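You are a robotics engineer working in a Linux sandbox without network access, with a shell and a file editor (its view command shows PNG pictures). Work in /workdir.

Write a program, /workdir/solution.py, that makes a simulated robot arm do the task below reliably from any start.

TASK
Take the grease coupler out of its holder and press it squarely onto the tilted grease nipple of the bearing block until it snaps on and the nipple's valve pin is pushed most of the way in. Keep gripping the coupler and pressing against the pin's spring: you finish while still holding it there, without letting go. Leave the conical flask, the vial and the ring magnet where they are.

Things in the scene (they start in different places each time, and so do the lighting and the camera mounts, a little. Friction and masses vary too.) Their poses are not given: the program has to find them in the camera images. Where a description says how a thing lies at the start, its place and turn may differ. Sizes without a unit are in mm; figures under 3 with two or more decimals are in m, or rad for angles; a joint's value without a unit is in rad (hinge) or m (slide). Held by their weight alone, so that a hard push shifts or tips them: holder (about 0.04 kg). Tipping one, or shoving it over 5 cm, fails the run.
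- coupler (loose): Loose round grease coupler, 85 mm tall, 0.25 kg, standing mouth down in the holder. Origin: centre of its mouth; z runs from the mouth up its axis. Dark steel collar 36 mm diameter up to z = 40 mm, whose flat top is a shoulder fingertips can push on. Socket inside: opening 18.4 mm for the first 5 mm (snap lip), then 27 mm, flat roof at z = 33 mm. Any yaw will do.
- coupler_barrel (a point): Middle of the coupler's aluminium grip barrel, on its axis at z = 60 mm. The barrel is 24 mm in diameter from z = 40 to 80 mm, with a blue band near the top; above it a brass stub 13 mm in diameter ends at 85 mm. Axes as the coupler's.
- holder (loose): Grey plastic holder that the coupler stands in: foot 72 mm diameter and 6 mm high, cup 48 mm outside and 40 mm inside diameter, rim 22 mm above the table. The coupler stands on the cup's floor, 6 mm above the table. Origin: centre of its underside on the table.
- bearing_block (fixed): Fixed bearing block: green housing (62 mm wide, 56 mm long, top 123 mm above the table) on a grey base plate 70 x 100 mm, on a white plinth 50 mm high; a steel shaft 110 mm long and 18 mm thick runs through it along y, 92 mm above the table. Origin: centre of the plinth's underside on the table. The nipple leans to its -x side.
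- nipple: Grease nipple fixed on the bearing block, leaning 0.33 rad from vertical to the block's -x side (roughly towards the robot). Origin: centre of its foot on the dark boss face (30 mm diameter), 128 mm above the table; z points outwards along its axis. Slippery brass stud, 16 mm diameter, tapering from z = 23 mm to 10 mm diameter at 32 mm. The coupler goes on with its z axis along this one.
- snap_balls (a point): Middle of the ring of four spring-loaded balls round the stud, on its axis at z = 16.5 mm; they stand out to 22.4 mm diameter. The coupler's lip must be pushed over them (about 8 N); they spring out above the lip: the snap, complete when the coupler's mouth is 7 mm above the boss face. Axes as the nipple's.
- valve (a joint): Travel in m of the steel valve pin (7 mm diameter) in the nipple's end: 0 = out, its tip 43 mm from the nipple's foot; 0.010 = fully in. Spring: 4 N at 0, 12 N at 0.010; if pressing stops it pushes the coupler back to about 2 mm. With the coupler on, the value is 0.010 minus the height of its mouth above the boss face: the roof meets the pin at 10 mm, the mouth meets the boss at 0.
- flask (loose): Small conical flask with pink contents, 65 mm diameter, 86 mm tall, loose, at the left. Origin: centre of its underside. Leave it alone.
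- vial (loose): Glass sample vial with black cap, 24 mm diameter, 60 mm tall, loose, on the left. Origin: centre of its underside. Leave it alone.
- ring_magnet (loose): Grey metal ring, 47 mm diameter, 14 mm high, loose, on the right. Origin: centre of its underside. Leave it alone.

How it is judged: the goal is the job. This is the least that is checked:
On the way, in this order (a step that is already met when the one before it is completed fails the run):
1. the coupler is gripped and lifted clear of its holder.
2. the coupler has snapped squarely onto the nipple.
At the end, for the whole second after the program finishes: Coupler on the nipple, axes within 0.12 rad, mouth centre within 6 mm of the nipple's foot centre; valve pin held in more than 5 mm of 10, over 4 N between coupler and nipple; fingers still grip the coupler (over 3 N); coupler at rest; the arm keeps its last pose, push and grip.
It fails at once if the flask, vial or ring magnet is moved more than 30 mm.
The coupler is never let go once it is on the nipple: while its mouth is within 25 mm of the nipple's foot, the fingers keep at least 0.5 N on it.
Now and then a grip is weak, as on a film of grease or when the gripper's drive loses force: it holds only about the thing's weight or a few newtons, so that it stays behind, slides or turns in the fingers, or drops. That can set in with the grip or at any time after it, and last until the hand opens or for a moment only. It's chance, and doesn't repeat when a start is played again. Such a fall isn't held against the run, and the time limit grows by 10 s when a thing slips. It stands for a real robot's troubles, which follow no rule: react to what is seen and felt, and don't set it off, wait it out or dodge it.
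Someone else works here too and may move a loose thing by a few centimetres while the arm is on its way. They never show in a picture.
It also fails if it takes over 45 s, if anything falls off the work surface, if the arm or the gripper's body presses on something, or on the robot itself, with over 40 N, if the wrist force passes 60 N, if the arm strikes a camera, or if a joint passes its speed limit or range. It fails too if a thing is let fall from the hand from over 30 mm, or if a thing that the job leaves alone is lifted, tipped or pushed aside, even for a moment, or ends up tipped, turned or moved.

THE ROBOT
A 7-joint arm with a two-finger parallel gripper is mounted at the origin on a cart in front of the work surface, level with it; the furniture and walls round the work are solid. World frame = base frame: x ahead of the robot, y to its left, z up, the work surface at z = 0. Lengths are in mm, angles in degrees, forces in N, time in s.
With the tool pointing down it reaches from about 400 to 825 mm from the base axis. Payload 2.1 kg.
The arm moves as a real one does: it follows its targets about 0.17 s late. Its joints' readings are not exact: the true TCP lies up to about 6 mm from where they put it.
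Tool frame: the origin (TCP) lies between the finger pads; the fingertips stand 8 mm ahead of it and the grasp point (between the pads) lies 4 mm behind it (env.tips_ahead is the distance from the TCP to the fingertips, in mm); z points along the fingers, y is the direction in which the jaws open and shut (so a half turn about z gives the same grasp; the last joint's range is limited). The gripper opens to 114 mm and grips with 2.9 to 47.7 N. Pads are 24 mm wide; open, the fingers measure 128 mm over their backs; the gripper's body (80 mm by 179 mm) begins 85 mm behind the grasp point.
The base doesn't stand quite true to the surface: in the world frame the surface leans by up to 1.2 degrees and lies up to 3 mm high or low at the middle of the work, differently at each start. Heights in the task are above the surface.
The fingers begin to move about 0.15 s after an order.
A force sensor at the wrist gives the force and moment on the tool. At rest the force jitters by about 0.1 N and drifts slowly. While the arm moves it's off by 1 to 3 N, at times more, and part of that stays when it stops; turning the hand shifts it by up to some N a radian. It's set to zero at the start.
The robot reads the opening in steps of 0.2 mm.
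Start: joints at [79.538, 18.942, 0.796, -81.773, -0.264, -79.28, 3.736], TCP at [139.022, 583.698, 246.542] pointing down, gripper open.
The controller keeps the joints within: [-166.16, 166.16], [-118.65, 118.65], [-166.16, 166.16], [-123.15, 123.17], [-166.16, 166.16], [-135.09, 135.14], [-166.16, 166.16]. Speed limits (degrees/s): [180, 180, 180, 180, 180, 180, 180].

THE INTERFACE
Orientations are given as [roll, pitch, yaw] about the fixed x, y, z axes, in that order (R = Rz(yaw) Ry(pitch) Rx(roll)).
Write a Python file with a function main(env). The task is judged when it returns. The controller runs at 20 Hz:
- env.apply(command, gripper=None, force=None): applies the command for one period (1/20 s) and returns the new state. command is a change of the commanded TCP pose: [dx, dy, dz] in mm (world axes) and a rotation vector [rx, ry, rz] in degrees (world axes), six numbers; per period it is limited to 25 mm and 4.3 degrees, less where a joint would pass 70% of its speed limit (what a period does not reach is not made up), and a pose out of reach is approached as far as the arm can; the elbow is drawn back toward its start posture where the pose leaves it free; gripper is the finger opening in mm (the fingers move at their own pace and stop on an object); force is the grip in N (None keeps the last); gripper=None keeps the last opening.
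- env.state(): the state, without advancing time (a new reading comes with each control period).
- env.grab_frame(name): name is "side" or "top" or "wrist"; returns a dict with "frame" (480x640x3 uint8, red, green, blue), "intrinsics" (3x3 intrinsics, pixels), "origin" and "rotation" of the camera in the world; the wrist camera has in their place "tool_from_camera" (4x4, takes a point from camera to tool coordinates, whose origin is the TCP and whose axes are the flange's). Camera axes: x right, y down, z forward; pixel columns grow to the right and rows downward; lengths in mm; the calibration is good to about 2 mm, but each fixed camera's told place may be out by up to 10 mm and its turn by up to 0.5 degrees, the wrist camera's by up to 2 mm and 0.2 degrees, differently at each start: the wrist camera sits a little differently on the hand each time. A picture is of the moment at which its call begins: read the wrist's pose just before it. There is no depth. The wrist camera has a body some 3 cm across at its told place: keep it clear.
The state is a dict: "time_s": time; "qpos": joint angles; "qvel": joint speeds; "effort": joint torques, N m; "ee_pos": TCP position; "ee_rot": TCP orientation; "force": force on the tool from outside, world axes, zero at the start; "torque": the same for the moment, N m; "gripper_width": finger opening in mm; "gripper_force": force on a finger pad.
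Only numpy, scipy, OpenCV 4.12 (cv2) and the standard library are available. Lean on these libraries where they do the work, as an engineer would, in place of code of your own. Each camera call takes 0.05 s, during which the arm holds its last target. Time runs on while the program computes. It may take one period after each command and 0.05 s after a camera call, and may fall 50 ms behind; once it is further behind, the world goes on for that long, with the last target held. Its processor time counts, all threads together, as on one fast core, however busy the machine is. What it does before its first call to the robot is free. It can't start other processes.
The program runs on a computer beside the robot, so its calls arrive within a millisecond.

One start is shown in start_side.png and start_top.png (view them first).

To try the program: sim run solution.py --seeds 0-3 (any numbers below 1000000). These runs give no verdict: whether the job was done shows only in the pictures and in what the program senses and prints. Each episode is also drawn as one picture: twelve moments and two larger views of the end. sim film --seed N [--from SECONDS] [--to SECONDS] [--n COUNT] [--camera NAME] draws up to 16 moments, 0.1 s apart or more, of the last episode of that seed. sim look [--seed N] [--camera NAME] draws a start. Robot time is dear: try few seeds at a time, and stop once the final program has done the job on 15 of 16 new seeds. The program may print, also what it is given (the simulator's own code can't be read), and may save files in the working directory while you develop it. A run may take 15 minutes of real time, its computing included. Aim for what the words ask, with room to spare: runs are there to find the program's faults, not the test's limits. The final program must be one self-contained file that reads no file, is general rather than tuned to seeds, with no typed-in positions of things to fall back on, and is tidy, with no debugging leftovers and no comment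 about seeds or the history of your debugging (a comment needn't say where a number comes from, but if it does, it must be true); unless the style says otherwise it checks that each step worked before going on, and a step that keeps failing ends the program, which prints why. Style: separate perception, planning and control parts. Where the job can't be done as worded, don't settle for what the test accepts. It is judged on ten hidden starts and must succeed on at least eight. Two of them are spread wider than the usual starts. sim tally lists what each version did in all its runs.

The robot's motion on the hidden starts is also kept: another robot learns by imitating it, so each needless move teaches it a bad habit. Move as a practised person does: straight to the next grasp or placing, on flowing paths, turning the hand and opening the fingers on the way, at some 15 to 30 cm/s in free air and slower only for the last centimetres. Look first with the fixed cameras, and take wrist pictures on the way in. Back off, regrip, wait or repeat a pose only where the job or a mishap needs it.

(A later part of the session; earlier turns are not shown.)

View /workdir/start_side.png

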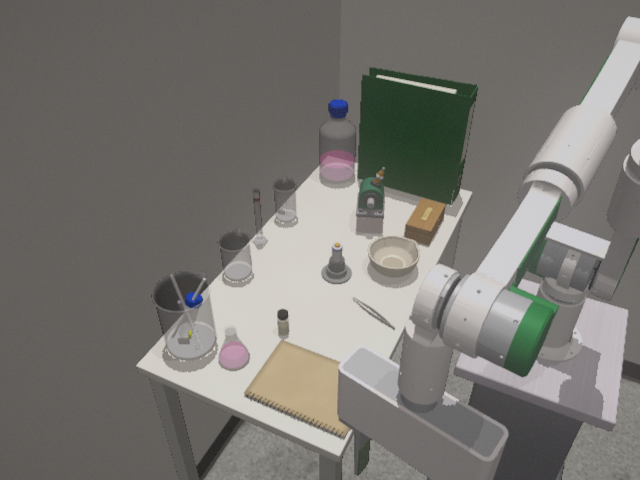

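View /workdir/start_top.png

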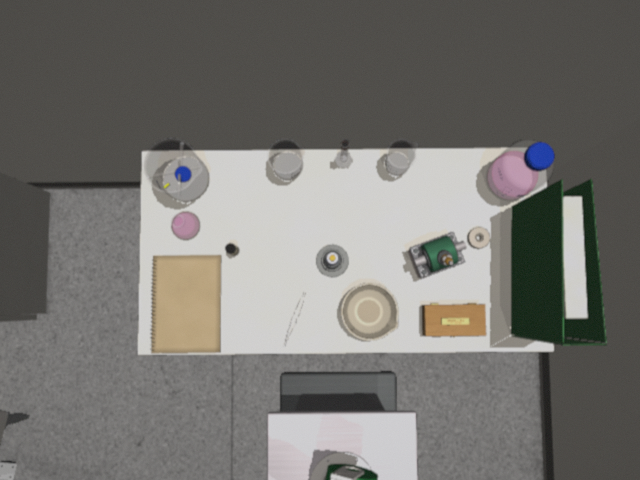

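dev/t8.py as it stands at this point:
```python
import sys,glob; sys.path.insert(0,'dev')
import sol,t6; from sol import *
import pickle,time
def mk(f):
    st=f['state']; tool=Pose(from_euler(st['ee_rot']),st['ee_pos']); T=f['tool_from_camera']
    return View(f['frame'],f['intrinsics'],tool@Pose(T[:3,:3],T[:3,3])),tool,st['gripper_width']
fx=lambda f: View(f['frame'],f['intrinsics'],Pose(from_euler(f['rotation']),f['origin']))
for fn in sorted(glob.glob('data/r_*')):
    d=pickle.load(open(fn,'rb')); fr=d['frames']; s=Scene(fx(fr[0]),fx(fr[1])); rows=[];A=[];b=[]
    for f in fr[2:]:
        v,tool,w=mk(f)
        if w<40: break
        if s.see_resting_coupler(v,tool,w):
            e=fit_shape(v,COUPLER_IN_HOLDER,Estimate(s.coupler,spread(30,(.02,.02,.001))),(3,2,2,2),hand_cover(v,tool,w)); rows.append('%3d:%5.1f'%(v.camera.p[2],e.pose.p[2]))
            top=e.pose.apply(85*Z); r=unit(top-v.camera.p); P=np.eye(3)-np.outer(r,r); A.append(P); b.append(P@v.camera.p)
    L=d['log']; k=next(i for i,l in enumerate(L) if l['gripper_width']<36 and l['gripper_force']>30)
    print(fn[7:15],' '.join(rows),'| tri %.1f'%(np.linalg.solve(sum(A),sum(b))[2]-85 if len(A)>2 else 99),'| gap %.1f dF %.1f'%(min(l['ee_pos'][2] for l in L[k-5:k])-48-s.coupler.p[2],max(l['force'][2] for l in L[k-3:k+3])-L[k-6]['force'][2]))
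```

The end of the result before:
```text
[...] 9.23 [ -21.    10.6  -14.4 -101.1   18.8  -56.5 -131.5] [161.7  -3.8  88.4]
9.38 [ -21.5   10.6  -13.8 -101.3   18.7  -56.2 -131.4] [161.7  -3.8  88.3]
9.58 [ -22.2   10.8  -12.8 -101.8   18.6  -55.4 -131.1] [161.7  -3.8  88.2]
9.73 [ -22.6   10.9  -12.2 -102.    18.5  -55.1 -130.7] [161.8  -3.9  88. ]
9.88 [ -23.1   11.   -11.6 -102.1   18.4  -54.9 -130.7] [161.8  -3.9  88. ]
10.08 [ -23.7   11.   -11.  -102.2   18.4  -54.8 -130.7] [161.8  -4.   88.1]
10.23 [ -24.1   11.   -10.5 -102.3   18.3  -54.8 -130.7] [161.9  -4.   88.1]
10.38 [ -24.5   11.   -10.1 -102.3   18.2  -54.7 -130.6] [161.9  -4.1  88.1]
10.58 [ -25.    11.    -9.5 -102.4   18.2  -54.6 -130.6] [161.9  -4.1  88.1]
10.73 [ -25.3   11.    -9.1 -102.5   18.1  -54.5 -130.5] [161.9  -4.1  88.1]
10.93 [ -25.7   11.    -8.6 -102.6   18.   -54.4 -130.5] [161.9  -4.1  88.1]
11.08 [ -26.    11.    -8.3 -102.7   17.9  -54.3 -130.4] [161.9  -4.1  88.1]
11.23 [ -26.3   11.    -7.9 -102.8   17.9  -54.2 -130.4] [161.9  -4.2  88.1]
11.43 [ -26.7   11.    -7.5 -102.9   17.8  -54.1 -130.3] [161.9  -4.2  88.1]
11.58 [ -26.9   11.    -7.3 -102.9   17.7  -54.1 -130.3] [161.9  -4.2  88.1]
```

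```bash
cd /workdir && cat > dev/t8.py <<'E'
import sys,pickle,glob,numpy as np
sys.path.insert(0,'dev')
from sol import *
np.set_printoptions(precision=1,suppress=True,linewidth=200)
def load(fn):
    d=pickle.load(open(fn,'rb')); L=d['log']
    t=np.array([l['time_s'] for l in L]); c=START_TCP+np.cumsum([l['cmd'][:3] for l in L],0); m=np.array([l['ee_pos'] for l in L])
    R=pointing_down(np.radians(L[0]['ee_rot'][2])); Rs=[]
    for l in L: R=turn(np.radians(l['cmd'][3:]))@R; Rs.append(R)
    idx=lambda x:np.clip(np.searchsorted(t,x+1e-3)-1,0,None)
    W=list(zip(range(1,6),(.05,.2,.31,.29,.15)))
    e=m-sum(w*c[idx(t-.05*j)] for j,w in W)
    Rm=[from_euler(l['ee_rot']) for l in L]
    er=np.degrees(np.array([sum(w*rotvec(Rm[i]@Rs[idx(t[i]-.05*j)].T) for j,w in W) for i in range(len(t))]))
    return L,t,c,m,e,er
if __name__=='__main__':
  for fn in sorted(glob.glob('data/r_*.pkl')):
    try: L,t,c,m,e,er=load(fn)
    except Exception as x: print(fn,x); continue
    if len(t)<120: continue
    g=[i for i,l in enumerate(L) if l['gripper_force']>30]
    if not g: continue
    k=len(t)-50
    print(fn,len(t),'grip',e[g[0]],er[g[0]],'press',e[k],er[k],'end',e[-1],er[-1],'max %.1f %.1f'%(np.linalg.norm(e,axis=1).max(),np.linalg.norm(er,axis=1).max()))
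E
python dev/t8.py; python - <<'E'
import sys; sys.path.insert(0,'/workdir/dev')
from t8 import *
L,t,c,m,e,er=load('/workdir/data/r_769d8586.pkl')
for i in range(len(t)):
    if 5.5<t[i]<7.7: print('%.2f'%t[i],L[i]['cmd'],e[i],er[i],np.array(L[i]['qvel']))
E
```

```text
data/r_0dc256f3.pkl 324 grip [-0.2 -0.3  0.5] [-0.1  0.1 -0.1] press [-0.8 -0.7  0.2] [ 0.   0.1 -0.1] end [-0.3 -1.1  1.5] [-0.  -0.1 -0.2] max 6.4 0.9
data/r_128c733b.pkl 313 grip [ 0.   0.5 -1.3] [-0.1  0.1 -0. ] press [ 0.2  0.1 -0.3] [ 0.  -0.  -0.1] end [ 0.4 -0.3  0.9] [ 0.  -0.  -0.1] max 8.7 0.7
data/r_1470c50d.pkl 332 grip [-0.5  0.2 -1. ] [-0.   0.1 -0.3] press [ 0.2  0.1 -0.3] [ 0.1 -0.  -0.1] end [ 1.1 -0.1  1.9] [ 0.  -0.3 -0.1] max 7.3 1.0
data/r_14734b8a.pkl 336 grip [-0.5  0.1 -2. ] [-0.1  0.2  0. ] press [-0.4 -3.  -1.7] [-0.9  0.3 -0.5] end [-0.6  1.7  0.8] [-0.1 -0.2  0.3] max 11.1 1.5
data/r_1acdaff9.pkl 233 grip [0.3 0.  0.6] [-0.1  0.1 -0.2] press [-0.7 -1.2 -0.5] [-0.  0.  0.] end [-0.1 -0.8  0.1] [-0.  -0.  -0.2] max 7.0 1.2
data/r_3dc71632.pkl 260 grip [-0.6  0.2 -2.3] [-0.   0.2 -0.1] press [ 0.2 -0.2  0.1] [0.1 0.3 0.1] end [ 0.6 -0.3  1.3] [0.  0.2 0.1] max 6.3 1.1
data/r_4157631a.pkl 184 grip [-0.1  0.1 -0.6] [-0.   0.1 -0.1] press [0.  0.1 0.1] [ 0.1 -0.  -0.1] end [ 0.8 -0.2  0.4] [ 0.  -0.1 -0.1] max 6.3 0.7
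data/r_53c8c9f7.pkl 349 grip [-0.2  0.2 -1.1] [-0.1  0.1 -0.1] press [-0.   0.1 -0.1] [ 0.1  0.  -0.2] end [ 0.7 -0.5  0.4] [ 0.  -0.  -0.2] max 7.5 0.9
data/r_5cf3588f.pkl 281 grip [-0.5  0.2 -2.1] [-0.1  0.2 -0.1] press [ 0.1 -0.  -0.2] [ 0.  -0.  -0.1] end [ 0.4 -0.6  1. ] [ 0.  -0.1 -0.1] max 6.8 0.9
data/r_5d62446f.pkl 217 grip [ 0.5 -0.4  0.2] [-0.  -0.  -0.2] press [-0.1 -0.   0.1] [ 0.  -0.  -0.1] end [0.2 0.5 0.7] [ 0.1 -0.1 -0.1] max 8.4 1.0
data/r_6000b45f.pkl 216 grip [ 1.  -0.2 -1.2] [-0.1 -0.1 -0.1] press [ 0.1  0.1 -0.2] [ 0.   0.  -0.1] end [0.2 0.1 1.2] [ 0.1 -0.  -0.1] max 7.1 1.0
data/r_649ed756.pkl 205 grip [-0.2 -0.1 -1.5] [-0.1  0.1 -0.4] press [-0.3  0.1  0.5] [-0.   0.   0.2] end [1.2 0.  2.3] [ 0.  -0.2 -0. ] max 6.2 0.7
data/r_6ac38528.pkl 218 grip [-0.1 -0.7 -0.7] [-0.1  0.1 -0.5] press [ 0.3 -0.4 -0.4] [ 0.  -0.  -0.2] end [0.4 0.5 0.5] [ 0.1 -0.1 -0. ] max 9.0 0.8
data/r_6cad1e09.pkl 276 grip [-0.6 -0.3 -0.3] [ 0.   0.2 -0.1] press [ 0.1  0.1 -0.3] [ 0.  -0.  -0.1] end [-0.2 -0.1  1.2] [ 0.  -0.1 -0.1] max 8.1 0.9
data/r_747c7554.pkl 190 grip [-0.6  0.2 -2.1] [-0.   0.2 -0. ] press [ 0.2  0.  -0.4] [ 0.  -0.  -0.1] end [0.6 1.1 1.1] [ 0.1 -0.1 -0. ] max 6.3 1.1
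data/r_769d8586.pkl 206 grip [-0.4  0.2 -1.5] [-0.1  0.1 -0. ] press [-1.   2.2  2.7] [-0.2  0.2 -2.3] end [-0.4  3.9  1.9] [ 0.1  0.4 -2.4] max 13.5 2.8
data/r_7a67d176.pkl 201 grip [-0.4 -0.3 -1.1] [-0.   0.2 -0.2] press [0.  0.  0.1] [ 0. -0. -0.] end [0.7 0.5 2. ] [ 0.  -0.1  0. ] max 6.3 0.7
data/r_834d1514.pkl 415 grip [-0.7  0.5 -1.5] [ 0.1  0.2 -0.2] press [ 0.1  0.  -0. ] [ 0. -0. -0.] end [0.5 0.3 0.9] [ 0.  -0.1  0.1] max 7.8 1.1
data/r_96d5df0b.pkl 190 grip [-0.1 -0.7 -0.6] [-0.1  0.1 -0.3] press [-0.1  0.   0. ] [ 0.   0.  -0.1] end [0.7 0.1 1.7] [ 0.1 -0.1 -0.1] max 6.9 0.8
data/r_9ade5fae.pkl 262 grip [-0.6  0.2 -2. ] [ 0.   0.2 -0.2] press [ 0.   0.8 -0.3] [ 0.1 -0.  -0.1] end [0.3 0.  1.3] [ 0.  -0.1 -0.1] max 7.8 0.8
data/r_b55f1e73.pkl 192 grip [-0.1  0.4 -0.4] [-0.   0.1 -0. ] press [ 0.3  1.2 -0.3] [-0.1  0.   0.3] end [-0.8 -1.8  4.7] [ 0.5 -0.3 -0.9] max 7.7 1.1
data/r_ca71f074.pkl 211 grip [-1.3  0.9 -1.9] [ 0.1  0.3 -0.3] press [ 0.8 -0.4  2.7] [-0.  -0.2 -0.1] end [-0.3  0.7  4.1] [-0.1 -0.2  0. ] max 6.9 0.8
data/r_cb2896be.pkl 200 grip [-0.3 -0.1 -1. ] [-0.   0.2 -0. ] press [ 0.1  1.4 -0.1] [ 0.  -0.   0.1] end [ 0.7 -1.2  2.3] [ 0.  -0.1 -0.1] max 7.4 0.7
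data/r_cb3dae79.pkl 192 grip [-0.4  0.3 -1.9] [-0.   0.2  0. ] press [1.  1.8 0.1] [0.  0.  0.2] end [ 0.6 -0.6  1. ] [-0.  -0.1 -0.1] max 7.3 0.8
data/r_faaab11b.pkl 200 grip [-0.3 -0.3 -1.1] [-0.1  0.1 -0.1] press [ 0.2  0.2 -0. ] [ 0.  -0.  -0.1] end [-0.1 -1.3  1.7] [ 0.1 -0.2 -0.3] max 8.3 1.0
data/r_fbebf6fe.pkl 247 grip [ 1.4 -0.3  0.1] [-0.1 -0.2  0. ] press [ 0.2 -0.  -0.4] [ 0. -0.  0.] end [0.5 0.7 0.9] [-0.  -0.1  0.1] max 8.0 1.0
5.53 [ -1.2 -11.8   6.4  -0.4  -0.7   3.7] [-2.6 -0.2 -0.3] [0.  0.2 0.5] [-11.4 -16.5  -0.1   0.1  -7.3  -4.9 -64.4]
5.63 [ -1.2 -12.    5.3  -0.4  -0.7   3.7] [-1.6  1.2  0.3] [0.  0.2 0.6] [-11.4 -13.1  -2.1  -0.4  -4.8   0.1 -62.5]
5.68 [-0.8 -8.   3.  -0.3 -0.5  2.4] [-1.1  1.9  0.8] [0.1 0.2 0.6] [-11.  -12.8  -3.1  -0.7  -3.    0.3 -57.7]
5.73 [-0.8 -8.   2.7 -0.3 -0.5  2.4] [-0.7  2.2  1.8] [0.1 0.1 0.5] [-12.3 -12.6  -3.5  -2.3  -0.6   2.7 -60.9]
5.78 [ -1.2 -12.1   3.6  -0.4  -0.7   3.7] [-0.6  1.8  2.4] [0.1 0.  0.6] [-13.2 -11.9  -4.8  -3.5  -1.5   4.3 -72.2]
5.88 [ -1.2 -12.2   3.1  -0.4  -0.7   3.6] [-0.7  1.4  2.5] [0.1 0.1 0.5] [-15.2  -9.9  -5.7  -3.3   1.    5.1 -67.9]
5.93 [-0.8 -8.2  1.8 -0.3 -0.5  2.4] [-0.5  0.4  2.4] [0.  0.1 0.3] [-13.2  -9.1  -7.1  -3.9   1.1   6.2 -65. ]
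5.98 [-0.8 -8.2  1.7 -0.3 -0.5  2.4] [-0.8  0.   2.5] [0.1 0.1 0.2] [-13.3  -8.7  -6.9  -3.5   3.6   6.4 -64.9]
6.03 [ -1.3 -12.5   2.3  -0.4  -0.7   3.7] [-0.8 -0.1  2.6] [0.  0.1 0.5] [-13.2  -8.3  -7.8  -3.3   4.8   7.4 -74.5]
6.13 [ -1.3 -12.7   1.9  -0.4  -0.7   3.7] [-0.7  1.5  2.6] [-0.   0.2  0.8] [-13.2  -6.   -9.1  -1.9   4.4   6.4 -68.6]
6.18 [-0.9 -8.7  1.2 -0.3 -0.5  2.4] [-0.8  1.7  2.4] [0.1 0.2 0.3] [-14.9  -5.2  -9.   -1.5   8.9   6.2 -64.5]
6.23 [-0.9 -8.9  1.1 -0.3 -0.5  2.4] [-0.8  1.7  2.4] [0.1 0.2 0.5] [-15.7  -4.1  -9.5  -0.8  11.6   6.6 -82.8]
6.28 [ -1.4 -13.7   1.4  -0.4  -0.7   3.7] [-0.7  1.4  2.5] [0.1 0.2 0.8] [-17.4  -3.3 -10.7   0.2  12.6   5.7 -80.5]
6.38 [ -1.5 -14.4   1.3  -0.4  -0.7   3.7] [-1.6  1.   1.6] [0.  0.3 0.6] [-14.6  -0.9 -16.8  -0.   13.3   3.9 -67.7]
6.43 [ -1.  -10.1   0.7  -0.3  -0.5   2.4] [-2.9  0.   0.6] [ 0.2  0.5 -0.2] [-16.    0.5 -16.5  -0.3  16.5   4.  -82.2]
6.48 [ -1.1 -10.6   0.6  -0.3  -0.5   2.4] [-4.4 -0.6 -0.1] [0.2 0.6 0. ] [-18.6   0.5 -14.2   2.1  18.6   2.3 -85.9]
6.53 [ -1.7 -17.2   0.7  -0.4  -0.7   3.7] [-4.6 -0.8  0.2] [0.2 0.5 0.1] [-19.2   3.  -14.3   5.1  20.9   2.9 -96.5]
6.63 [ -3.  -23.8   0.1  -0.5  -0.8   3.6] [-3.8  2.1  0.4] [ 0.3  0.5 -0.2] [-19.5   5.8 -14.6   6.7  19.5  -1.2 -83.3]
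6.68 [ -2.  -16.1  -0.4  -0.3  -0.5   2.1] [-3.8  3.6  0.4] [ 0.3  0.6 -0.6] [-22.2   8.6 -13.6   8.6  24.2  -0.7 -79.3]
6.73 [ -1.7 -14.5  -0.8  -0.2  -0.4   1.6] [-2.6  5.8  0.4] [ 0.4  0.6 -0.7] [-28.3  11.9  -9.5  10.6  26.4  -2.7 -95.7]
6.78 [ -1.7 -14.4  -1.3  -0.2  -0.3   1.3] [-1.2  9.1  0.4] [ 0.5  0.6 -0.6] [-32.1  14.8 -12.2  11.8  26.2  -4.1 -93.5]
6.88 [-0.9 -8.2 -1.  -0.1 -0.2  0.6] [-1.5 11.2  0.3] [ 0.4  0.8 -1.7] [-26.8  11.8 -15.1   8.5  15.4  -2.1 -58.8]
6.93 [-0.6 -6.8 -1.2 -0.1 -0.1  0.5] [-4.8  8.6  0.3] [ 0.1  1.1 -2.5] [-26.2  10.5  -7.4   7.7   6.1  -2.6 -42.9]
6.98 [-0.5 -7.8 -1.9 -0.1 -0.1  0.5] [-5.2  8.1  0.5] [ 0.1  1.  -2.5] [-23.4  10.3  -0.3   7.7  18.2  -3.9 -39.9]
7.03 [ -0.1 -11.7  -4.7  -0.1  -0.1   0.6] [-4.3  8.7  0.4] [ 0.2  1.  -2.2] [-25.3  11.3   5.3   7.4  13.6  -2.1 -44.9]
7.13 [ 1.3 -7.7 -6.7 -0.1 -0.1  0.2] [-1.  12.5  0.1] [ 0.4  0.7 -1.5] [-21.5  11.2  -0.7   5.1  20.6  -0.3 -36.6]
7.18 [ 1.3 -2.6 -5.1 -0.  -0.   0. ] [-1.2 13.3  0.2] [ 0.5  0.7 -1.7] [-20.1  11.8   1.7   4.    5.5   2.  -21.6]
7.23 [ 1.3 -1.2 -4.5 -0.  -0.  -0. ] [-2.5 11.6 -0.4] [ 0.1  1.  -1.6] [-21.4  11.2   3.8   0.2   7.    6.5 -28.2]
7.28 [ 1.6 -0.6 -5.1 -0.  -0.  -0. ] [-3.5 10.2 -0.4] [ 0.1  0.9 -1.8] [-15.6   9.5   4.2  -0.4  -1.6   7.7  -7.4]
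7.38 [ 1.7 -0.1 -4.3 -0.   0.   0. ] [-1.6  8.4  3.1] [-0.   0.5 -2.1] [-9.2  6.3  8.2 -1.6  6.9  8.4 -7.7]
7.43 [ 1.1  0.  -2.9 -0.   0.   0. ] [-0.  10.   3.5] [ 0.1  0.5 -1.8] [-5.1  6.1  8.  -3.4  8.8  8.6 -6.1]
7.48 [ 1.1  0.1 -2.9  0.   0.   0. ] [ 1.6 11.7  2.7] [ 0.2  0.4 -1.6] [-3.4  5.2  8.  -4.3  0.9  8.1 -4.1]
7.53 [ 1.3  0.2 -3.5  0.   0.   0. ] [ 2.8 13.   1.8] [ 0.3  0.4 -1.5] [-7.2  4.5  8.1 -4.7  6.2  8.8 -1.1]
7.63 [ 1.3 -0.4 -2.3  0.1  0.   0. ] [ 1.8 11.6  0.7] [ 0.2  0.5 -1.5] [-6.3  3.4  5.2 -3.7  1.9  5.5 -2.1]
7.68 [ 0.6  0.2 -1.9 -0.  -0.  -0. ] [ 1.4 11.   0.7] [ 0.2  0.5 -1.6] [-6.5  3.   5.9 -2.3  0.6  5.8 -1.5]
```

```bash
cd /workdir && python - <<'E'
import sys; sys.path.insert(0,'/workdir/dev')
from t8 import *
L,t,c,m,e,er=load('/workdir/data/r_769d8586.pkl')
for i in range(len(t)):
    if 6<t[i] and i%2==0: print('%.2f'%t[i],c[i],e[i],er[i],np.array(L[i]['force']),np.array(L[i]['effort']),np.array(L[i]['torque'])*10)
E
sim film --seed 103 --from 6.3 --to 9 --n 12 --camera side; sim tally | tail -20
```

```text
6.03 [484.1 -73.7 269.5] [-0.8 -0.1  2.6] [0.  0.1 0.5] [-0.4 -2.1 -2. ] [ -1.4 -14.7  -1.1   9.3  -0.3   0.7  -0.1] [-0.2  2.1 -0.5]
6.18 [481.9 -95.1 272.6] [-0.8  1.7  2.4] [0.1 0.2 0.3] [-0.6 -0.2 -3. ] [ -1.4 -13.8  -0.9   9.5  -0.2   0.8  -0.1] [-0.1  2.3 -0.4]
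6.28 [ 479.6 -117.7  275.1] [-0.7  1.4  2.5] [0.1 0.2 0.8] [-0.6 -0.2 -1.7] [ -1.9 -13.5  -1.3   9.5  -0.2   0.8  -0.1] [ 0.1  2.5 -0.3]
6.43 [ 477.2 -142.1  277.1] [-2.9  0.   0.6] [ 0.2  0.5 -0.2] [ 0.5 -0.5 -2.1] [ -1.4 -11.1  -0.9  14.1  -0.1   0.8  -0.1] [-0.3  2.6 -0.7]
6.53 [ 474.4 -170.   278.4] [-4.6 -0.8  0.2] [0.2 0.5 0.1] [ 0.8  0.2 -0.9] [-1.4 -5.7 -0.8 14.5 -0.   0.9 -0.1] [-0.3  3.  -0.2]
6.68 [ 469.3 -209.9  278.1] [-3.8  3.6  0.4] [ 0.3  0.6 -0.6] [-0.4 -0.5 -1.6] [-1.7 -5.  -0.9 14.8  0.   0.4 -0. ] [-0.1  3.5  0.1]
6.78 [ 466.  -238.8  275.9] [-1.2  9.1  0.4] [ 0.5  0.6 -0.6] [-0.7  0.1  0.3] [-3.1 -6.9 -2.7 14.2 -0.4  0.3 -0. ] [2.  1.9 0.8]
6.93 [ 464.4 -253.9  273.7] [-4.8  8.6  0.3] [ 0.1  1.1 -2.5] [-1.  -1.9 -3.4] [ 0.4 -7.3  0.7 14.3  1.1  0.3 -0.1] [-3.6  5.9 -0.7]
7.03 [ 463.9 -273.4  267.1] [-4.3  8.7  0.4] [ 0.2  1.  -2.2] [-0.6 -0.1 -1.7] [-1.1 -7.2 -0.6 14.2  0.4  0.3 -0.1] [-0.7  3.8  0.2]
7.18 [ 466.5 -283.7  255.3] [-1.2 13.3  0.2] [ 0.5  0.7 -1.7] [-0.8  0.9 -0.1] [-1.4 -8.5  0.2 13.5  0.2  0.8 -0. ] [0.1 2.9 0.5]
7.28 [ 469.5 -285.4  245.7] [-3.5 10.2 -0.4] [ 0.1  0.9 -1.8] [ 1.2 -0.4 -2.1] [ -0.2 -11.    0.9  12.3   0.5   0.7  -0. ] [-0.8  3.2  0.1]
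7.43 [ 472.2 -285.5  238.5] [-0.  10.   3.5] [ 0.1  0.5 -1.8] [-0.5  1.1 -1.1] [ -1.4 -10.4  -0.2   9.1   0.5   0.7  -0.1] [-1.   3.8  0. ]
7.53 [ 474.7 -285.2  232.1] [ 2.8 13.   1.8] [ 0.3  0.4 -1.5] [-0.5  0.7 -0.7] [ -1.8 -11.1  -0.6   9.4   0.2   0.8  -0.1] [0.2 3.  0.5]
7.68 [ 476.6 -285.4  227.9] [ 1.4 11.   0.7] [ 0.2  0.5 -1.6] [-1.  -0.3 -1.4] [ -1.3 -11.1  -0.1   9.4   0.4   0.8  -0. ] [-0.5  3.8  0.2]
7.83 [ 477.9 -285.   224.1] [ 1.1 10.3  0.1] [ 0.2  0.5 -1.8] [-1.1  0.3 -0.5] [ -1.4 -11.3  -0.2   9.2   0.4   0.7  -0.1] [-0.4  3.4  0.3]
7.93 [ 479.1 -284.7  220.4] [ 1.3 10.  -0.4] [ 0.2  0.4 -1.8] [-0.6  0.2 -1. ] [ -1.3 -11.2  -0.2   9.2   0.4   0.7  -0. ] [-0.5  3.3  0.2]
8.03 [ 480.4 -284.3  216.6] [ 1.4 10.1 -0.6] [ 0.3  0.4 -1.8] [-0.8  0.6 -0.8] [ -1.4 -11.4  -0.2   9.2   0.2   0.7  -0. ] [-0.4  3.4  0.2]
8.13 [ 481.6 -284.   212.8] [ 1.5 10.2 -0.5] [ 0.3  0.4 -1.8] [-0.9  0.3 -2. ] [ -1.4 -11.5  -0.2   9.2  -0.1   0.7   0.1] [-0.4  3.3  0.2]
8.28 [ 482.9 -283.6  209.1] [1.3 9.1 1.2] [ 0.3  0.3 -1.9] [-2.5  0.5  3.6] [-1.3 -9.   0.3  7.5 -0.1  1.   0. ] [1.3 3.7 0.8]
8.38 [ 484.  -283.3  205.7] [1.1 7.7 1.3] [ 0.2  0.3 -2. ] [-3.1  0.3  6. ] [-0.8 -8.1  0.8  6.8  0.   1.   0. ] [1.  3.7 0.6]
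8.48 [ 485.  -283.   202.7] [1.  7.8 1.5] [ 0.2  0.3 -2. ] [-3.5  0.5  8.3] [-0.8 -7.4  0.9  6.3  0.1  1.   0. ] [1.3 4.1 0.7]
8.58 [ 485.9 -282.8  200.2] [0.8 7.5 2.3] [ 0.2  0.2 -2.1] [-4.2  1.7 10.2] [-0.9 -6.3  0.9  5.8 -0.1  1.3  0. ] [3.6 4.  1.4]
8.73 [ 486.6 -282.5  198. ] [-0.   3.4  3.9] [-0.2  0.  -2.3] [-1.7 -0.7  3.6] [-0.  -7.3  1.6  5.7  0.3  0.4  0. ] [-2.7  3.3 -0.5]
8.83 [ 487.2 -282.4  196.1] [-0.9  3.9  2.2] [-0.2  0.2 -2. ] [-5.1 -0.5 10.6] [ 0.5 -6.4  2.6  4.8  0.5  0.7  0. ] [-2.4  4.3 -0.4]
8.93 [ 487.8 -282.2  194.5] [-1.3  3.5  3.7] [ 0.   0.3 -2.4] [-8.6  0.7 17.9] [ 0.5 -5.7  3.2  3.4  0.5  1.5  0. ] [1.7 7.3 0.9]
9.03 [ 488.3 -282.1  192.8] [-0.8  3.   2.9] [-0.2  0.2 -2.3] [-5.5 -0.8 13.8] [ 0.8 -6.8  3.   4.   0.6  0.7  0.1] [-2.6  4.8 -0.4]
9.18 [ 488.9 -281.9  191.2] [-1.   2.2  2.7] [-0.2  0.2 -2.3] [-4.8 -1.7  9.5] [ 0.8 -7.4  3.   4.7  0.7  0.3  0. ] [-5.4  4.  -1.4]
9.28 [ 489.4 -281.8  189.6] [-0.9  1.1  1.6] [-0.5  0.1 -2.2] [-4.1 -2.5  6.6] [ 1.2 -8.3  3.3  6.   1.   0.3  0.1] [-7.1  5.9 -1.9]
9.38 [ 489.9 -281.7  188.1] [-1.3  1.   2.6] [-0.4  0.2 -2.2] [-5.3 -2.4 10.1] [ 1.2 -7.1  3.5  4.6  0.9  0.3  0. ] [-6.1  5.  -1.5]
9.48 [ 490.4 -281.5  186.6] [-1.1  1.   2.3] [-0.4  0.1 -2.2] [-3.4 -2.7  4.6] [ 0.9 -8.3  2.9  6.2  0.9  0.3  0.1] [-7.1  5.7 -1.9]
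9.63 [ 490.9 -281.5  185.1] [-0.4  2.2  0. ] [-0.3  0.2 -2.6] [-1.5 -5.6 -1. ] [  1.4 -11.5   3.2   7.1   1.2  -0.6   0. ] [-14.6   4.3  -4.8]
9.73 [ 491.3 -281.8  183.8] [ 0.   2.7 -1.2] [-0.3  0.3 -2.5] [ 0.8 -6.1 -5.1] [  1.3 -13.7   2.8   8.1   1.3  -1.    0. ] [-17.4   2.9  -5.5]
9.83 [ 491.6 -282.1  182.8] [-0.2  2.7 -1.2] [-0.3  0.3 -2.5] [-1.  -5.9 -1.7] [  1.6 -12.5   3.3   7.5   1.3  -0.8   0. ] [-16.2   3.6  -5.1]
9.93 [ 491.9 -282.3  182. ] [ 0.1  2.8 -0.9] [-0.2  0.3 -2.5] [-0.1 -5.7 -1.8] [  1.4 -12.4   3.1   7.3   1.2  -0.9   0. ] [-15.4   3.   -4.8]
10.08 [ 492.1 -282.6  181.3] [ 0.   3.2 -0.5] [-0.2  0.3 -2.5] [-1.1 -5.1  0.1] [  1.4 -11.7   3.1   7.    1.2  -0.6   0. ] [-13.6   4.   -4.2]
10.18 [ 492.3 -282.8  180.6] [-0.   3.4 -0.4] [-0.2  0.3 -2.4] [-2.1 -4.4  1.6] [  1.3 -11.4   3.2   6.8   1.2  -0.4   0.1] [-12.3   4.7  -3.6]
10.28 [ 492.5 -282.9  180. ] [-0.1  3.6 -0.1] [-0.1  0.3 -2.4] [-3.2 -4.1  3.8] [  1.3 -11.2   3.3   6.4   1.1  -0.1   0.1] [-10.4   5.7  -3. ]
10.38 [ 492.7 -283.   179.3] [-0.2  3.7  0.2] [-0.1  0.3 -2.4] [-3.6 -3.3  4.8] [  1.2 -11.1   3.4   6.3   1.1   0.1   0. ] [-9.2  6.1 -2.6]
10.53 [ 492.9 -283.1  178.6] [-0.2  3.9  0.4] [-0.1  0.3 -2.4] [-4.1 -3.1  5.5] [  1.2 -11.    3.4   6.2   1.    0.2   0.1] [-8.5  6.4 -2.3]
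10.63 [ 493.1 -283.1  177.9] [-0.1  3.9  0.4] [-0.1  0.3 -2.4] [-4.4 -3.2  5.9] [  1.2 -11.    3.4   6.1   1.    0.3   0.1] [-8.2  6.5 -2.2]
10.73 [ 493.3 -283.1  177.2] [-0.1  4.   0.5] [-0.1  0.3 -2.4] [-4.4 -2.6  6.3] [  1.2 -10.9   3.4   6.    1.    0.3   0. ] [-8.   6.5 -2.1]
10.83 [ 493.5 -283.1  176.6] [-0.1  4.1  0.6] [-0.1  0.3 -2.4] [-4.6 -3.   6.9] [  1.2 -10.8   3.4   5.8   1.    0.3   0. ] [-7.8  6.3 -2. ]
10.98 [ 493.7 -283.1  175.9] [-0.2  4.1  0.9] [-0.   0.3 -2.4] [-4.3 -2.8  7.6] [  1.2 -10.6   3.4   5.6   1.    0.3   0. ] [-7.8  6.2 -2.1]
11.08 [ 493.9 -283.1  175.2] [-0.2  4.2  0.9] [-0.   0.3 -2.4] [-4.6 -2.7  7.6] [  1.2 -10.4   3.5   5.5   1.    0.3   0. ] [-7.6  6.  -2.1]
11.18 [ 494.1 -283.1  174.5] [-0.2  4.2  1.1] [-0.   0.3 -2.4] [-4.7 -2.8  8.2] [  1.2 -10.1   3.5   5.4   1.    0.3   0.1] [-7.6  6.  -2. ]
11.28 [ 494.3 -283.   173.9] [-0.3  4.2  1.3] [-0.   0.3 -2.4] [-5.1 -2.9  8.8] [ 1.2 -9.8  3.5  5.2  1.   0.3  0.1] [-7.4  5.8 -2. ]
11.43 [ 494.4 -283.   173.5] [-0.3  4.3  1.6] [-0.   0.3 -2.4] [-5.  -2.3  9.3] [ 1.2 -9.5  3.6  5.   1.   0.3  0. ] [-7.5  5.8 -2. ]
11.53 [ 494.4 -283.   173.5] [-0.4  4.1  1.9] [ 0.   0.3 -2.4] [-5.3 -2.7 10.9] [  1.3 -10.2   3.8   4.5   1.    0.3   0.1] [-6.9  5.7 -1.8]
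11.63 [ 494.4 -283.   173.5] [-0.5  4.   2. ] [ 0.   0.4 -2.4] [-5.6 -2.6 12. ] [  1.4 -11.2   3.9   4.    1.    0.3   0.1] [-6.6  5.2 -1.7]
11.73 [ 494.4 -283.   173.5] [-0.4  3.9  1.9] [ 0.   0.4 -2.4] [-6.1 -2.5 13. ] [  1.5 -11.9   4.    3.6   1.    0.3   0.1] [-6.2  4.8 -1.6]
11.83 [ 494.4 -283.   173.5] [-0.4  3.9  1.9] [ 0.1  0.4 -2.4] [-6.1 -2.6 13. ] [  1.5 -11.6   4.    3.7   1.    0.3   0. ] [-6.2  4.9 -1.5]
picture: /workdir/pics/part_4_103.png
versions 1-5: 11 runs
version 6, dev/w.py: 10 runs, on seeds 10,14-15,23,25,37,42,46,48,54; peak wrist force 11 N, highest fall 0 mm, largest shift of a thing to be left alone 7 mm
version 7, dev/wi.py: 2 runs, on seeds 2,13; peak wrist force 10 N, highest fall 149 mm, largest shift of a thing to be left alone 1 mm
version 8, dev/wi.py: 1 runs, on seeds 3; peak wrist force 21 N, highest fall 1 mm, largest shift of a thing to be left alone 16 mm
version 9, dev/wi.py: 1 runs, on seeds 5; peak wrist force 10 N, highest fall 0 mm, largest shift of a thing to be left alone 2 mm
version 10, dev/wi.py: 1 runs, on seeds 6; peak wrist force 22 N, highest fall 0 mm, largest shift of a thing to be left alone 1 mm
version 11, dev/wi.py: 1 runs, on seeds 3; peak wrist force 10 N, highest fall 1 mm, largest shift of a thing to be left alone 3 mm
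version 12, dev/wi.py: 2 runs, on seeds 7,9; peak wrist force 10 N, highest fall 59 mm, largest shift of a thing to be left alone 36 mm
version 13, dev/wi.py: 1 runs, on seeds 9; peak wrist force 11 N, highest fall 45 mm, largest shift of a thing to be left alone 25 mm
version 14, dev/wi.py: 2 runs, on seeds 12,16; peak wrist force 10 N, highest fall 14 mm, largest shift of a thing to be left alone 6 mm
version 15, dev/wi.py: 1 runs, on seeds 13; peak wrist force 10 N, highest fall 146 mm, largest shift of a thing to be left alone 1 mm
version 16, solution.py as it stands: 8 runs, on seeds 100-107; peak wrist force 11 N, highest fall 0 mm, largest shift of a thing to be left alone 2 mm
version 17, dev/w.py: 1 runs, on seeds 103; peak wrist force 16 N, highest fall 0 mm, largest shift of a thing to be left alone 2 mm
```

```bash
cd /workdir && python - <<'E'
import sys,glob; sys.path.insert(0,'/workdir/dev')
from t8 import *
def shrink(v,d): n=np.linalg.norm(v); return v*max(0,1-d/(n+1e-9))
for g0,l0,d in ((.2,12,1.),(.25,15,1.),(.25,10,.7)):
  print(g0,l0,d)
  out=[]
  for fn in sorted(glob.glob('data/r_*.pkl')):
    L,t,c,m,e,er=load(fn)
    g=[i for i,l in enumerate(L) if l['gripper_force']>30]
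    if len(t)<120 or not g: continue
    lead=np.linalg.norm(c-(m-e),axis=1); est=np.zeros(3); E=[]
    for i in range(len(t)):
        est=est+g0/(1+(lead[i]/l0)**2)*shrink(e[i]-est,d); E.append(est)
    E=np.array(E)
    # last time the commanded speed exceeded 80 mm/s, plus 0.7 s
    k=np.flatnonzero(lead>14)[-1]; k=min(len(t)-1,np.searchsorted(t,t[k]+.6))
    kg=np.flatnonzero((lead>3)&(np.arange(len(t))<g[0]))[-1]
    out.append(fn[7:11]+' g%s p%s/%s'%(E[kg],E[k],e[k]))
  print('\n'.join(out))
E
grep -n "DBG" dev/sol.py; cat dev/inj2.py dev/inj3.py
```

```text
0.2 12 1.0
0dc2 g[-0.5 -0.7  0.9] p[0.2 0.3 0.8]/[-0.3 -1.1  0.5]
128c g[-1.1 -0.8  0.5] p[0.2 0.4 0.6]/[ 0.  -1.4  0. ]
1470 g[-0.7 -0.1  0.2] p[-0.7 -0.7  0.9]/[0.2 0.2 0.1]
1473 g[-0.1 -0.5  0.8] p[ 0.4 -1.5  0.1]/[-0.6  1.7  0.8]
1acd g[-1.3 -1.1  0.7] p[ 0.1  0.1 -0.3]/[-0.1 -0.8  0.1]
3dc7 g[-0.2 -1.2  0.5] p[-0.4 -0.6  0.2]/[ 0.2 -0.1  0.4]
4157 g[-0.4 -0.1  0.3] p[-0.8  0.6  0.6]/[ 0.  -0.2  0.1]
53c8 g[-0.5 -0.3  0.8] p[-0.5  0.   0.7]/[0.5 0.1 0.1]
5cf3 g[-0.4 -0.9  0.8] p[-0.4  0.6  1.1]/[0.3 0.6 0.1]
5d62 g[-0.8 -0.1  0.6] p[-0.1 -0.9  1. ]/[0.1 0.2 0.2]
6000 g[ 0.5 -1.8  0.7] p[-0.2 -0.4  0.7]/[0.  0.4 0.3]
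649e g[-0.5 -1.3  0.5] p[-0.6 -1.1  0.5]/[ 0.1 -0.1  0.2]
6ac3 g[-1.  -0.9  0.9] p[-0.3 -1.   0.6]/[ 0.7 -1.8 -0.1]
6cad g[-1.  -0.1  0.8] p[-0.2 -0.6  0.9]/[0.2 0.1 0.1]
747c g[-0.2 -1.3  0.5] p[-0.3 -0.8  0.6]/[0.1 0.5 0.2]
769d g[-0.  -0.4  0.5] p[0.3 8.  0.7]/[ 1.2 10.1 -0.1]
7a67 g[-0.1 -1.3  0.8] p[-0.4 -1.2  0.7]/[ 0.2 -0.2  0.2]
834d g[-0.8 -0.5  0.7] p[-0.7 -0.3  0.5]/[0.1 0.  0.1]
96d5 g[-0.4 -1.4  1.3] p[-0.5 -1.1  0.5]/[ 0.3 -0.2 -0.3]
9ade g[-0.8 -0.2  0.5] p[0.2 0.4 0.1]/[-0.3  2.6  0.1]
b55f g[-0.9 -1.1  0.4] p[-0.9  0.   0.4]/[-0.1 -0.3 -0.1]
ca71 g[-1.  -1.1  1.3] p[-0.6 -0.6  0.6]/[ 0.1 -0.  -0.1]
cb28 g[-0.8 -0.8  1.1] p[-0.3 -1.4  0.6]/[0.1 1.  0. ]
cb3d g[-0.6 -0.5  1. ] p[-1.1 -0.7  0.7]/[-0.1  0.4  0.2]
faaa g[-0.9 -0.5  0.8] p[-0.6 -0.8  0.8]/[1.3 1.6 0. ]
fbeb g[ 0.  -0.1  1.5] p[ 0.  -0.9  0.9]/[ 0.4 -2.9 -0.2]
0.25 15 1.0
0dc2 g[ 0.  -1.2  1. ] p[0.6 0.5 0.8]/[-0.3 -1.1  0.5]
128c g[-0.7 -1.5  0.9] p[0.2 0.4 0.7]/[ 0.  -1.4  0. ]
1470 g[-0.3 -0.7  0.5] p[-0.7 -0.8  1.1]/[0.2 0.2 0.1]
1473 g[ 0.3 -1.   1. ] p[ 0.8 -2.2  0.3]/[-0.6  1.7  0.8]
1acd g[-1.2 -1.4  1. ] p[ 0.2  0.2 -0.2]/[-0.1 -0.8  0.1]
3dc7 g[ 0.2 -1.4  0.7] p[-0.2 -0.7  0.3]/[ 0.2 -0.1  0.4]
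4157 g[-0.  -0.5  0.5] p[-0.7  0.8  0.8]/[ 0.  -0.2  0.1]
53c8 g[-0.  -0.9  0.9] p[-0.5  0.1  0.9]/[0.5 0.1 0.1]
5cf3 g[ 0.1 -1.4  0.9] p[-0.3  0.8  1.2]/[0.3 0.6 0.1]
5d62 g[-0.6 -0.4  0.9] p[ 0.  -1.   1.2]/[0.1 0.2 0.2]
6000 g[ 0.7 -1.7  0.9] p[-0.2 -0.2  0.8]/[0.  0.4 0.3]
649e g[-0.2 -1.6  0.7] p[-0.6 -1.2  0.8]/[ 0.1 -0.1  0.2]
6ac3 g[-0.8 -1.4  1. ] p[-0.1 -1.1  0.6]/[ 0.7 -1.8 -0.1]
6cad g[-0.8 -0.2  0.9] p[-0.1 -0.7  1.2]/[0.2 0.1 0.1]
747c g[ 0.1 -1.7  0.8] p[-0.2 -0.8  0.8]/[0.1 0.5 0.2]
769d g[ 0.3 -0.9  0.8] p[0.4 9.1 0.9]/[ 1.2 10.1 -0.1]
7a67 g[ 0.2 -1.6  1. ] p[-0.4 -1.3  1. ]/[ 0.2 -0.2  0.2]
834d g[-0.7 -1.   1. ] p[-0.6 -0.1  0.6]/[0.1 0.  0.1]
96d5 g[ 0.  -1.9  1.4] p[-0.4 -1.2  0.6]/[ 0.3 -0.2 -0.3]
9ade g[-0.6 -0.4  0.7] p[0.2 0.7 0.2]/[-0.3  2.6  0.1]
b55f g[-0.8 -1.7  0.8] p[-0.9  0.1  0.5]/[-0.1 -0.3 -0.1]
ca71 g[-0.9 -1.7  1.6] p[-0.4 -0.8  0.9]/[ 0.1 -0.  -0.1]
cb28 g[-0.5 -1.3  1.2] p[-0.2 -1.4  0.7]/[0.1 1.  0. ]
cb3d g[-0.2 -1.   1.1] p[-1.1 -0.7  1. ]/[-0.1  0.4  0.2]
faaa g[-0.5 -1.1  1. ] p[-0.5 -0.5  0.8]/[1.3 1.6 0. ]
fbeb g[ 0.4 -0.3  1.9] p[ 0.1 -1.1  1.1]/[ 0.4 -2.9 -0.2]
0.25 10 0.7
0dc2 g[-0.5 -0.7  1. ] p[0.3 0.4 0.8]/[-0.3 -1.1  0.5]
128c g[-1.  -0.8  0.6] p[0.2 0.4 0.5]/[ 0.  -1.4  0. ]
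1470 g[-0.8  0.   0.3] p[-0.6 -0.5  0.9]/[0.2 0.2 0.1]
1473 g[-0.2 -0.3  0.9] p[ 0.4 -1.5  0.2]/[-0.6  1.7  0.8]
1acd g[-1.2 -1.   0.8] p[ 0.1  0.  -0.1]/[-0.1 -0.8  0.1]
3dc7 g[-0.2 -1.   0.6] p[-0.2 -0.5  0.3]/[ 0.2 -0.1  0.4]
4157 g[-0.4 -0.1  0.4] p[-0.6  0.7  0.6]/[ 0.  -0.2  0.1]
53c8 g[-0.5 -0.4  0.9] p[-0.3  0.1  0.8]/[0.5 0.1 0.1]
5cf3 g[-0.3 -0.7  0.8] p[-0.2  0.8  0.9]/[0.3 0.6 0.1]
5d62 g[-0.6  0.1  0.7] p[ 0.  -0.9  0.9]/[0.1 0.2 0.2]
6000 g[ 0.5 -1.6  0.8] p[-0.1 -0.1  0.7]/[0.  0.4 0.3]
649e g[-0.5 -1.1  0.5] p[-0.5 -1.   0.5]/[ 0.1 -0.1  0.2]
6ac3 g[-0.9 -0.8  1. ] p[-0.1 -1.1  0.5]/[ 0.7 -1.8 -0.1]
6cad g[-0.8 -0.   0.7] p[-0.1 -0.5  0.9]/[0.2 0.1 0.1]
747c g[-0.2 -1.1  0.6] p[-0.2 -0.6  0.5]/[0.1 0.5 0.2]
769d g[-0.1 -0.4  0.6] p[0.4 8.4 0.6]/[ 1.2 10.1 -0.1]
7a67 g[-0.1 -1.   0.9] p[-0.3 -1.1  0.6]/[ 0.2 -0.2  0.2]
834d g[-0.8 -0.4  0.8] p[-0.5 -0.2  0.5]/[0.1 0.  0.1]
96d5 g[-0.4 -1.3  1.3] p[-0.4 -0.9  0.4]/[ 0.3 -0.2 -0.3]
9ade g[-0.7  0.   0.6] p[0.1 0.6 0.1]/[-0.3  2.6  0.1]
b55f g[-1.  -1.2  0.5] p[-0.7  0.1  0.4]/[-0.1 -0.3 -0.1]
ca71 g[-0.9 -1.   1.5] p[-0.5 -0.5  0.5]/[ 0.1 -0.  -0.1]
cb28 g[-0.7 -0.7  1.1] p[-0.1 -1.3  0.6]/[0.1 1.  0. ]
cb3d g[-0.5 -0.3  1. ] p[-0.9 -0.5  0.7]/[-0.1  0.4  0.2]
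faaa g[-0.8 -0.4  0.9] p[-0.4 -0.5  0.8]/[1.3 1.6 0. ]
fbeb g[ 0.1 -0.1  1.5] p[ 0.1 -1.1  0.8]/[ 0.4 -2.9 -0.2]
610:            print('found',len(guesses),len(fits),fit.pose.p.round(1),fit.pose.axis.round(2),fit.score,fit.matches) #DBG
617:        print('holder',fit.pose.p.round(1),round(fit.support,2),fit.matches) #DBG
642:        self.dbg = (len(fits), round(float(best.score), 2), best.matches) #DBG
1038:            print('pick',round(arm.state['time_s'],2),misses,scene.coupler.p.round(1)) #DBG
1062:        print('grip',np.degrees(self.grasp_yaw),(arm.tool.inverse() @ self.scene.coupler).p.round(1),arm.width,arm.grip,(arm.force-arm.usual_force).round(1)) #DBG
1101:        print('held',round(self.arm.state['time_s'],2),scene.held.p.round(1),np.degrees(scene.held.axis[:2]).round(1),scene.block.pose.p.round(1),scene.block_sightings,scene.dbg,round(self.arm.width,1),round(self.arm.grip,1)) #DBG
1171:            print('press',round(arm.state['time_s'],2),round(feed,1),round(height,1),force.round(1),give.round(1),int(snapped)) #DBG

_apply=_Rec.apply
def _inject(s,c,g=None,f=None):
    st=s.e.state(); s.h=getattr(s,'h',0); s.over=getattr(s,'over',False)
    if st['gripper_force']>30 or s.h: s.h+=1
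    if s.h>=WEAK_AT and not s.over:
        if g is not None and g>30: s.over=True
        else: f=WEAK_F
    return _apply(s,c,g,f)
_Rec.apply=_inject

_sc=survey_coupler
def survey_coupler(*a):
    p=_sc(*a); return Pose(p.R,p.p+(35,-30,0))
_press=Job.press
def _p(self):
    if not hasattr(self,'once'):
        self.once=1; b=self.scene.block; b.pose=Pose(b.pose.R,b.pose.p+(0,7,0))
    return _press(self)
Job.press=_p
```

```bash
cd /workdir && python - <<'E'
import sys,glob; sys.path.insert(0,'/workdir/dev')
from t8 import *
D=[]
for fn in sorted(glob.glob('data/r_*.pkl')):
    L,t,c,m,e,er=load(fn)
    g=[i for i,l in enumerate(L) if l['gripper_force']>30]
    if len(t)<120 or not g: continue
    D.append((fn,t,c,m,e,g))
def shrink(v,d): n=np.linalg.norm(v); return v*max(0,1-d/(n+1e-9))
for g0,l0,pw,d,leak in ((.2,12,2,0,0),(.2,12,4,0,0),(.25,10,4,0,0),(.2,15,4,0,0),(.15,15,4,0,0),(.25,15,2,2,.1),(.3,15,4,1.5,.15)):
  G=[];P=[]
  for fn,t,c,m,e,g in D:
    lead=np.linalg.norm(c-(m-e),axis=1); est=np.zeros(3); E=[]
    for i in range(len(t)):
        est=est+(g0*shrink(e[i]-est,d)+leak*(e[i]-est))/(1+(lead[i]/l0)**pw); E.append(est)
    E=np.array(E)
    k=np.flatnonzero(lead>14)[-1]; k=min(len(t)-1,np.searchsorted(t,t[k]+.6))
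    kg=np.flatnonzero((lead>3)&(np.arange(len(t))<g[0]))[-1]
    G.append(E[kg])
    if '769d' in fn: x=E[k],E[k+5]
    else: P.append(E[k])
  print(g0,l0,pw,d,leak,'grip',np.mean(G,0),np.std(G,0),'press',np.mean(P,0),np.std(P,0),np.abs(P).max(0),x)
E
```

```text
0.2 12 2 0 0 grip [-0.2 -0.7  0.9] [0.3 0.4 0.3] press [-0.1 -0.3  0.5] [0.3 0.7 0.2] [0.8 1.7 0.9] (array([0.4, 8.8, 0.6]), array([ 1. ,  9.5, -0. ]))
0.2 12 4 0 0 grip [-0.5 -0.   0.7] [0.3 0.4 0.3] press [-0.  -0.2  0.4] [0.2 0.6 0.2] [0.7 1.6 0.8] (array([0.7, 8.6, 0.4]), array([ 1.1,  9.6, -0.2]))
0.25 10 4 0 0 grip [-0.6  0.1  0.6] [0.3 0.4 0.3] press [ 0.  -0.1  0.3] [0.2 0.7 0.2] [0.6 1.7 0.8] (array([0.8, 8.8, 0.3]), array([ 1.2,  9.7, -0.3]))
0.2 15 4 0 0 grip [-0.3 -0.2  0.9] [0.3 0.4 0.3] press [-0.  -0.2  0.5] [0.3 0.7 0.2] [0.7 1.6 0.8] (array([0.7, 9.3, 0.6]), array([ 1.2,  9.8, -0.2]))
0.15 15 4 0 0 grip [-0.5 -0.1  0.8] [0.3 0.4 0.3] press [-0.1 -0.3  0.5] [0.3 0.6 0.2] [0.8 1.3 0.8] (array([0.5, 8.3, 0.5]), array([ 1. ,  9.3, -0. ]))
0.25 15 2 2 0.1 grip [-0.2 -1.1  1. ] [0.5 0.5 0.3] press [-0.1 -0.4  0.7] [0.4 0.8 0.3] [1.1 2.4 1.2] (array([0.4, 9.6, 1. ]), array([0.8, 9.8, 0.4]))
0.3 15 4 1.5 0.15 grip [-0.4 -0.4  1.1] [0.4 0.5 0.3] press [ 0.  -0.2  0.6] [0.3 0.8 0.3] [1.  1.7 1.1] (array([ 1. , 10.3,  0.9]), array([ 1.2, 10.2,  0.1]))
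```

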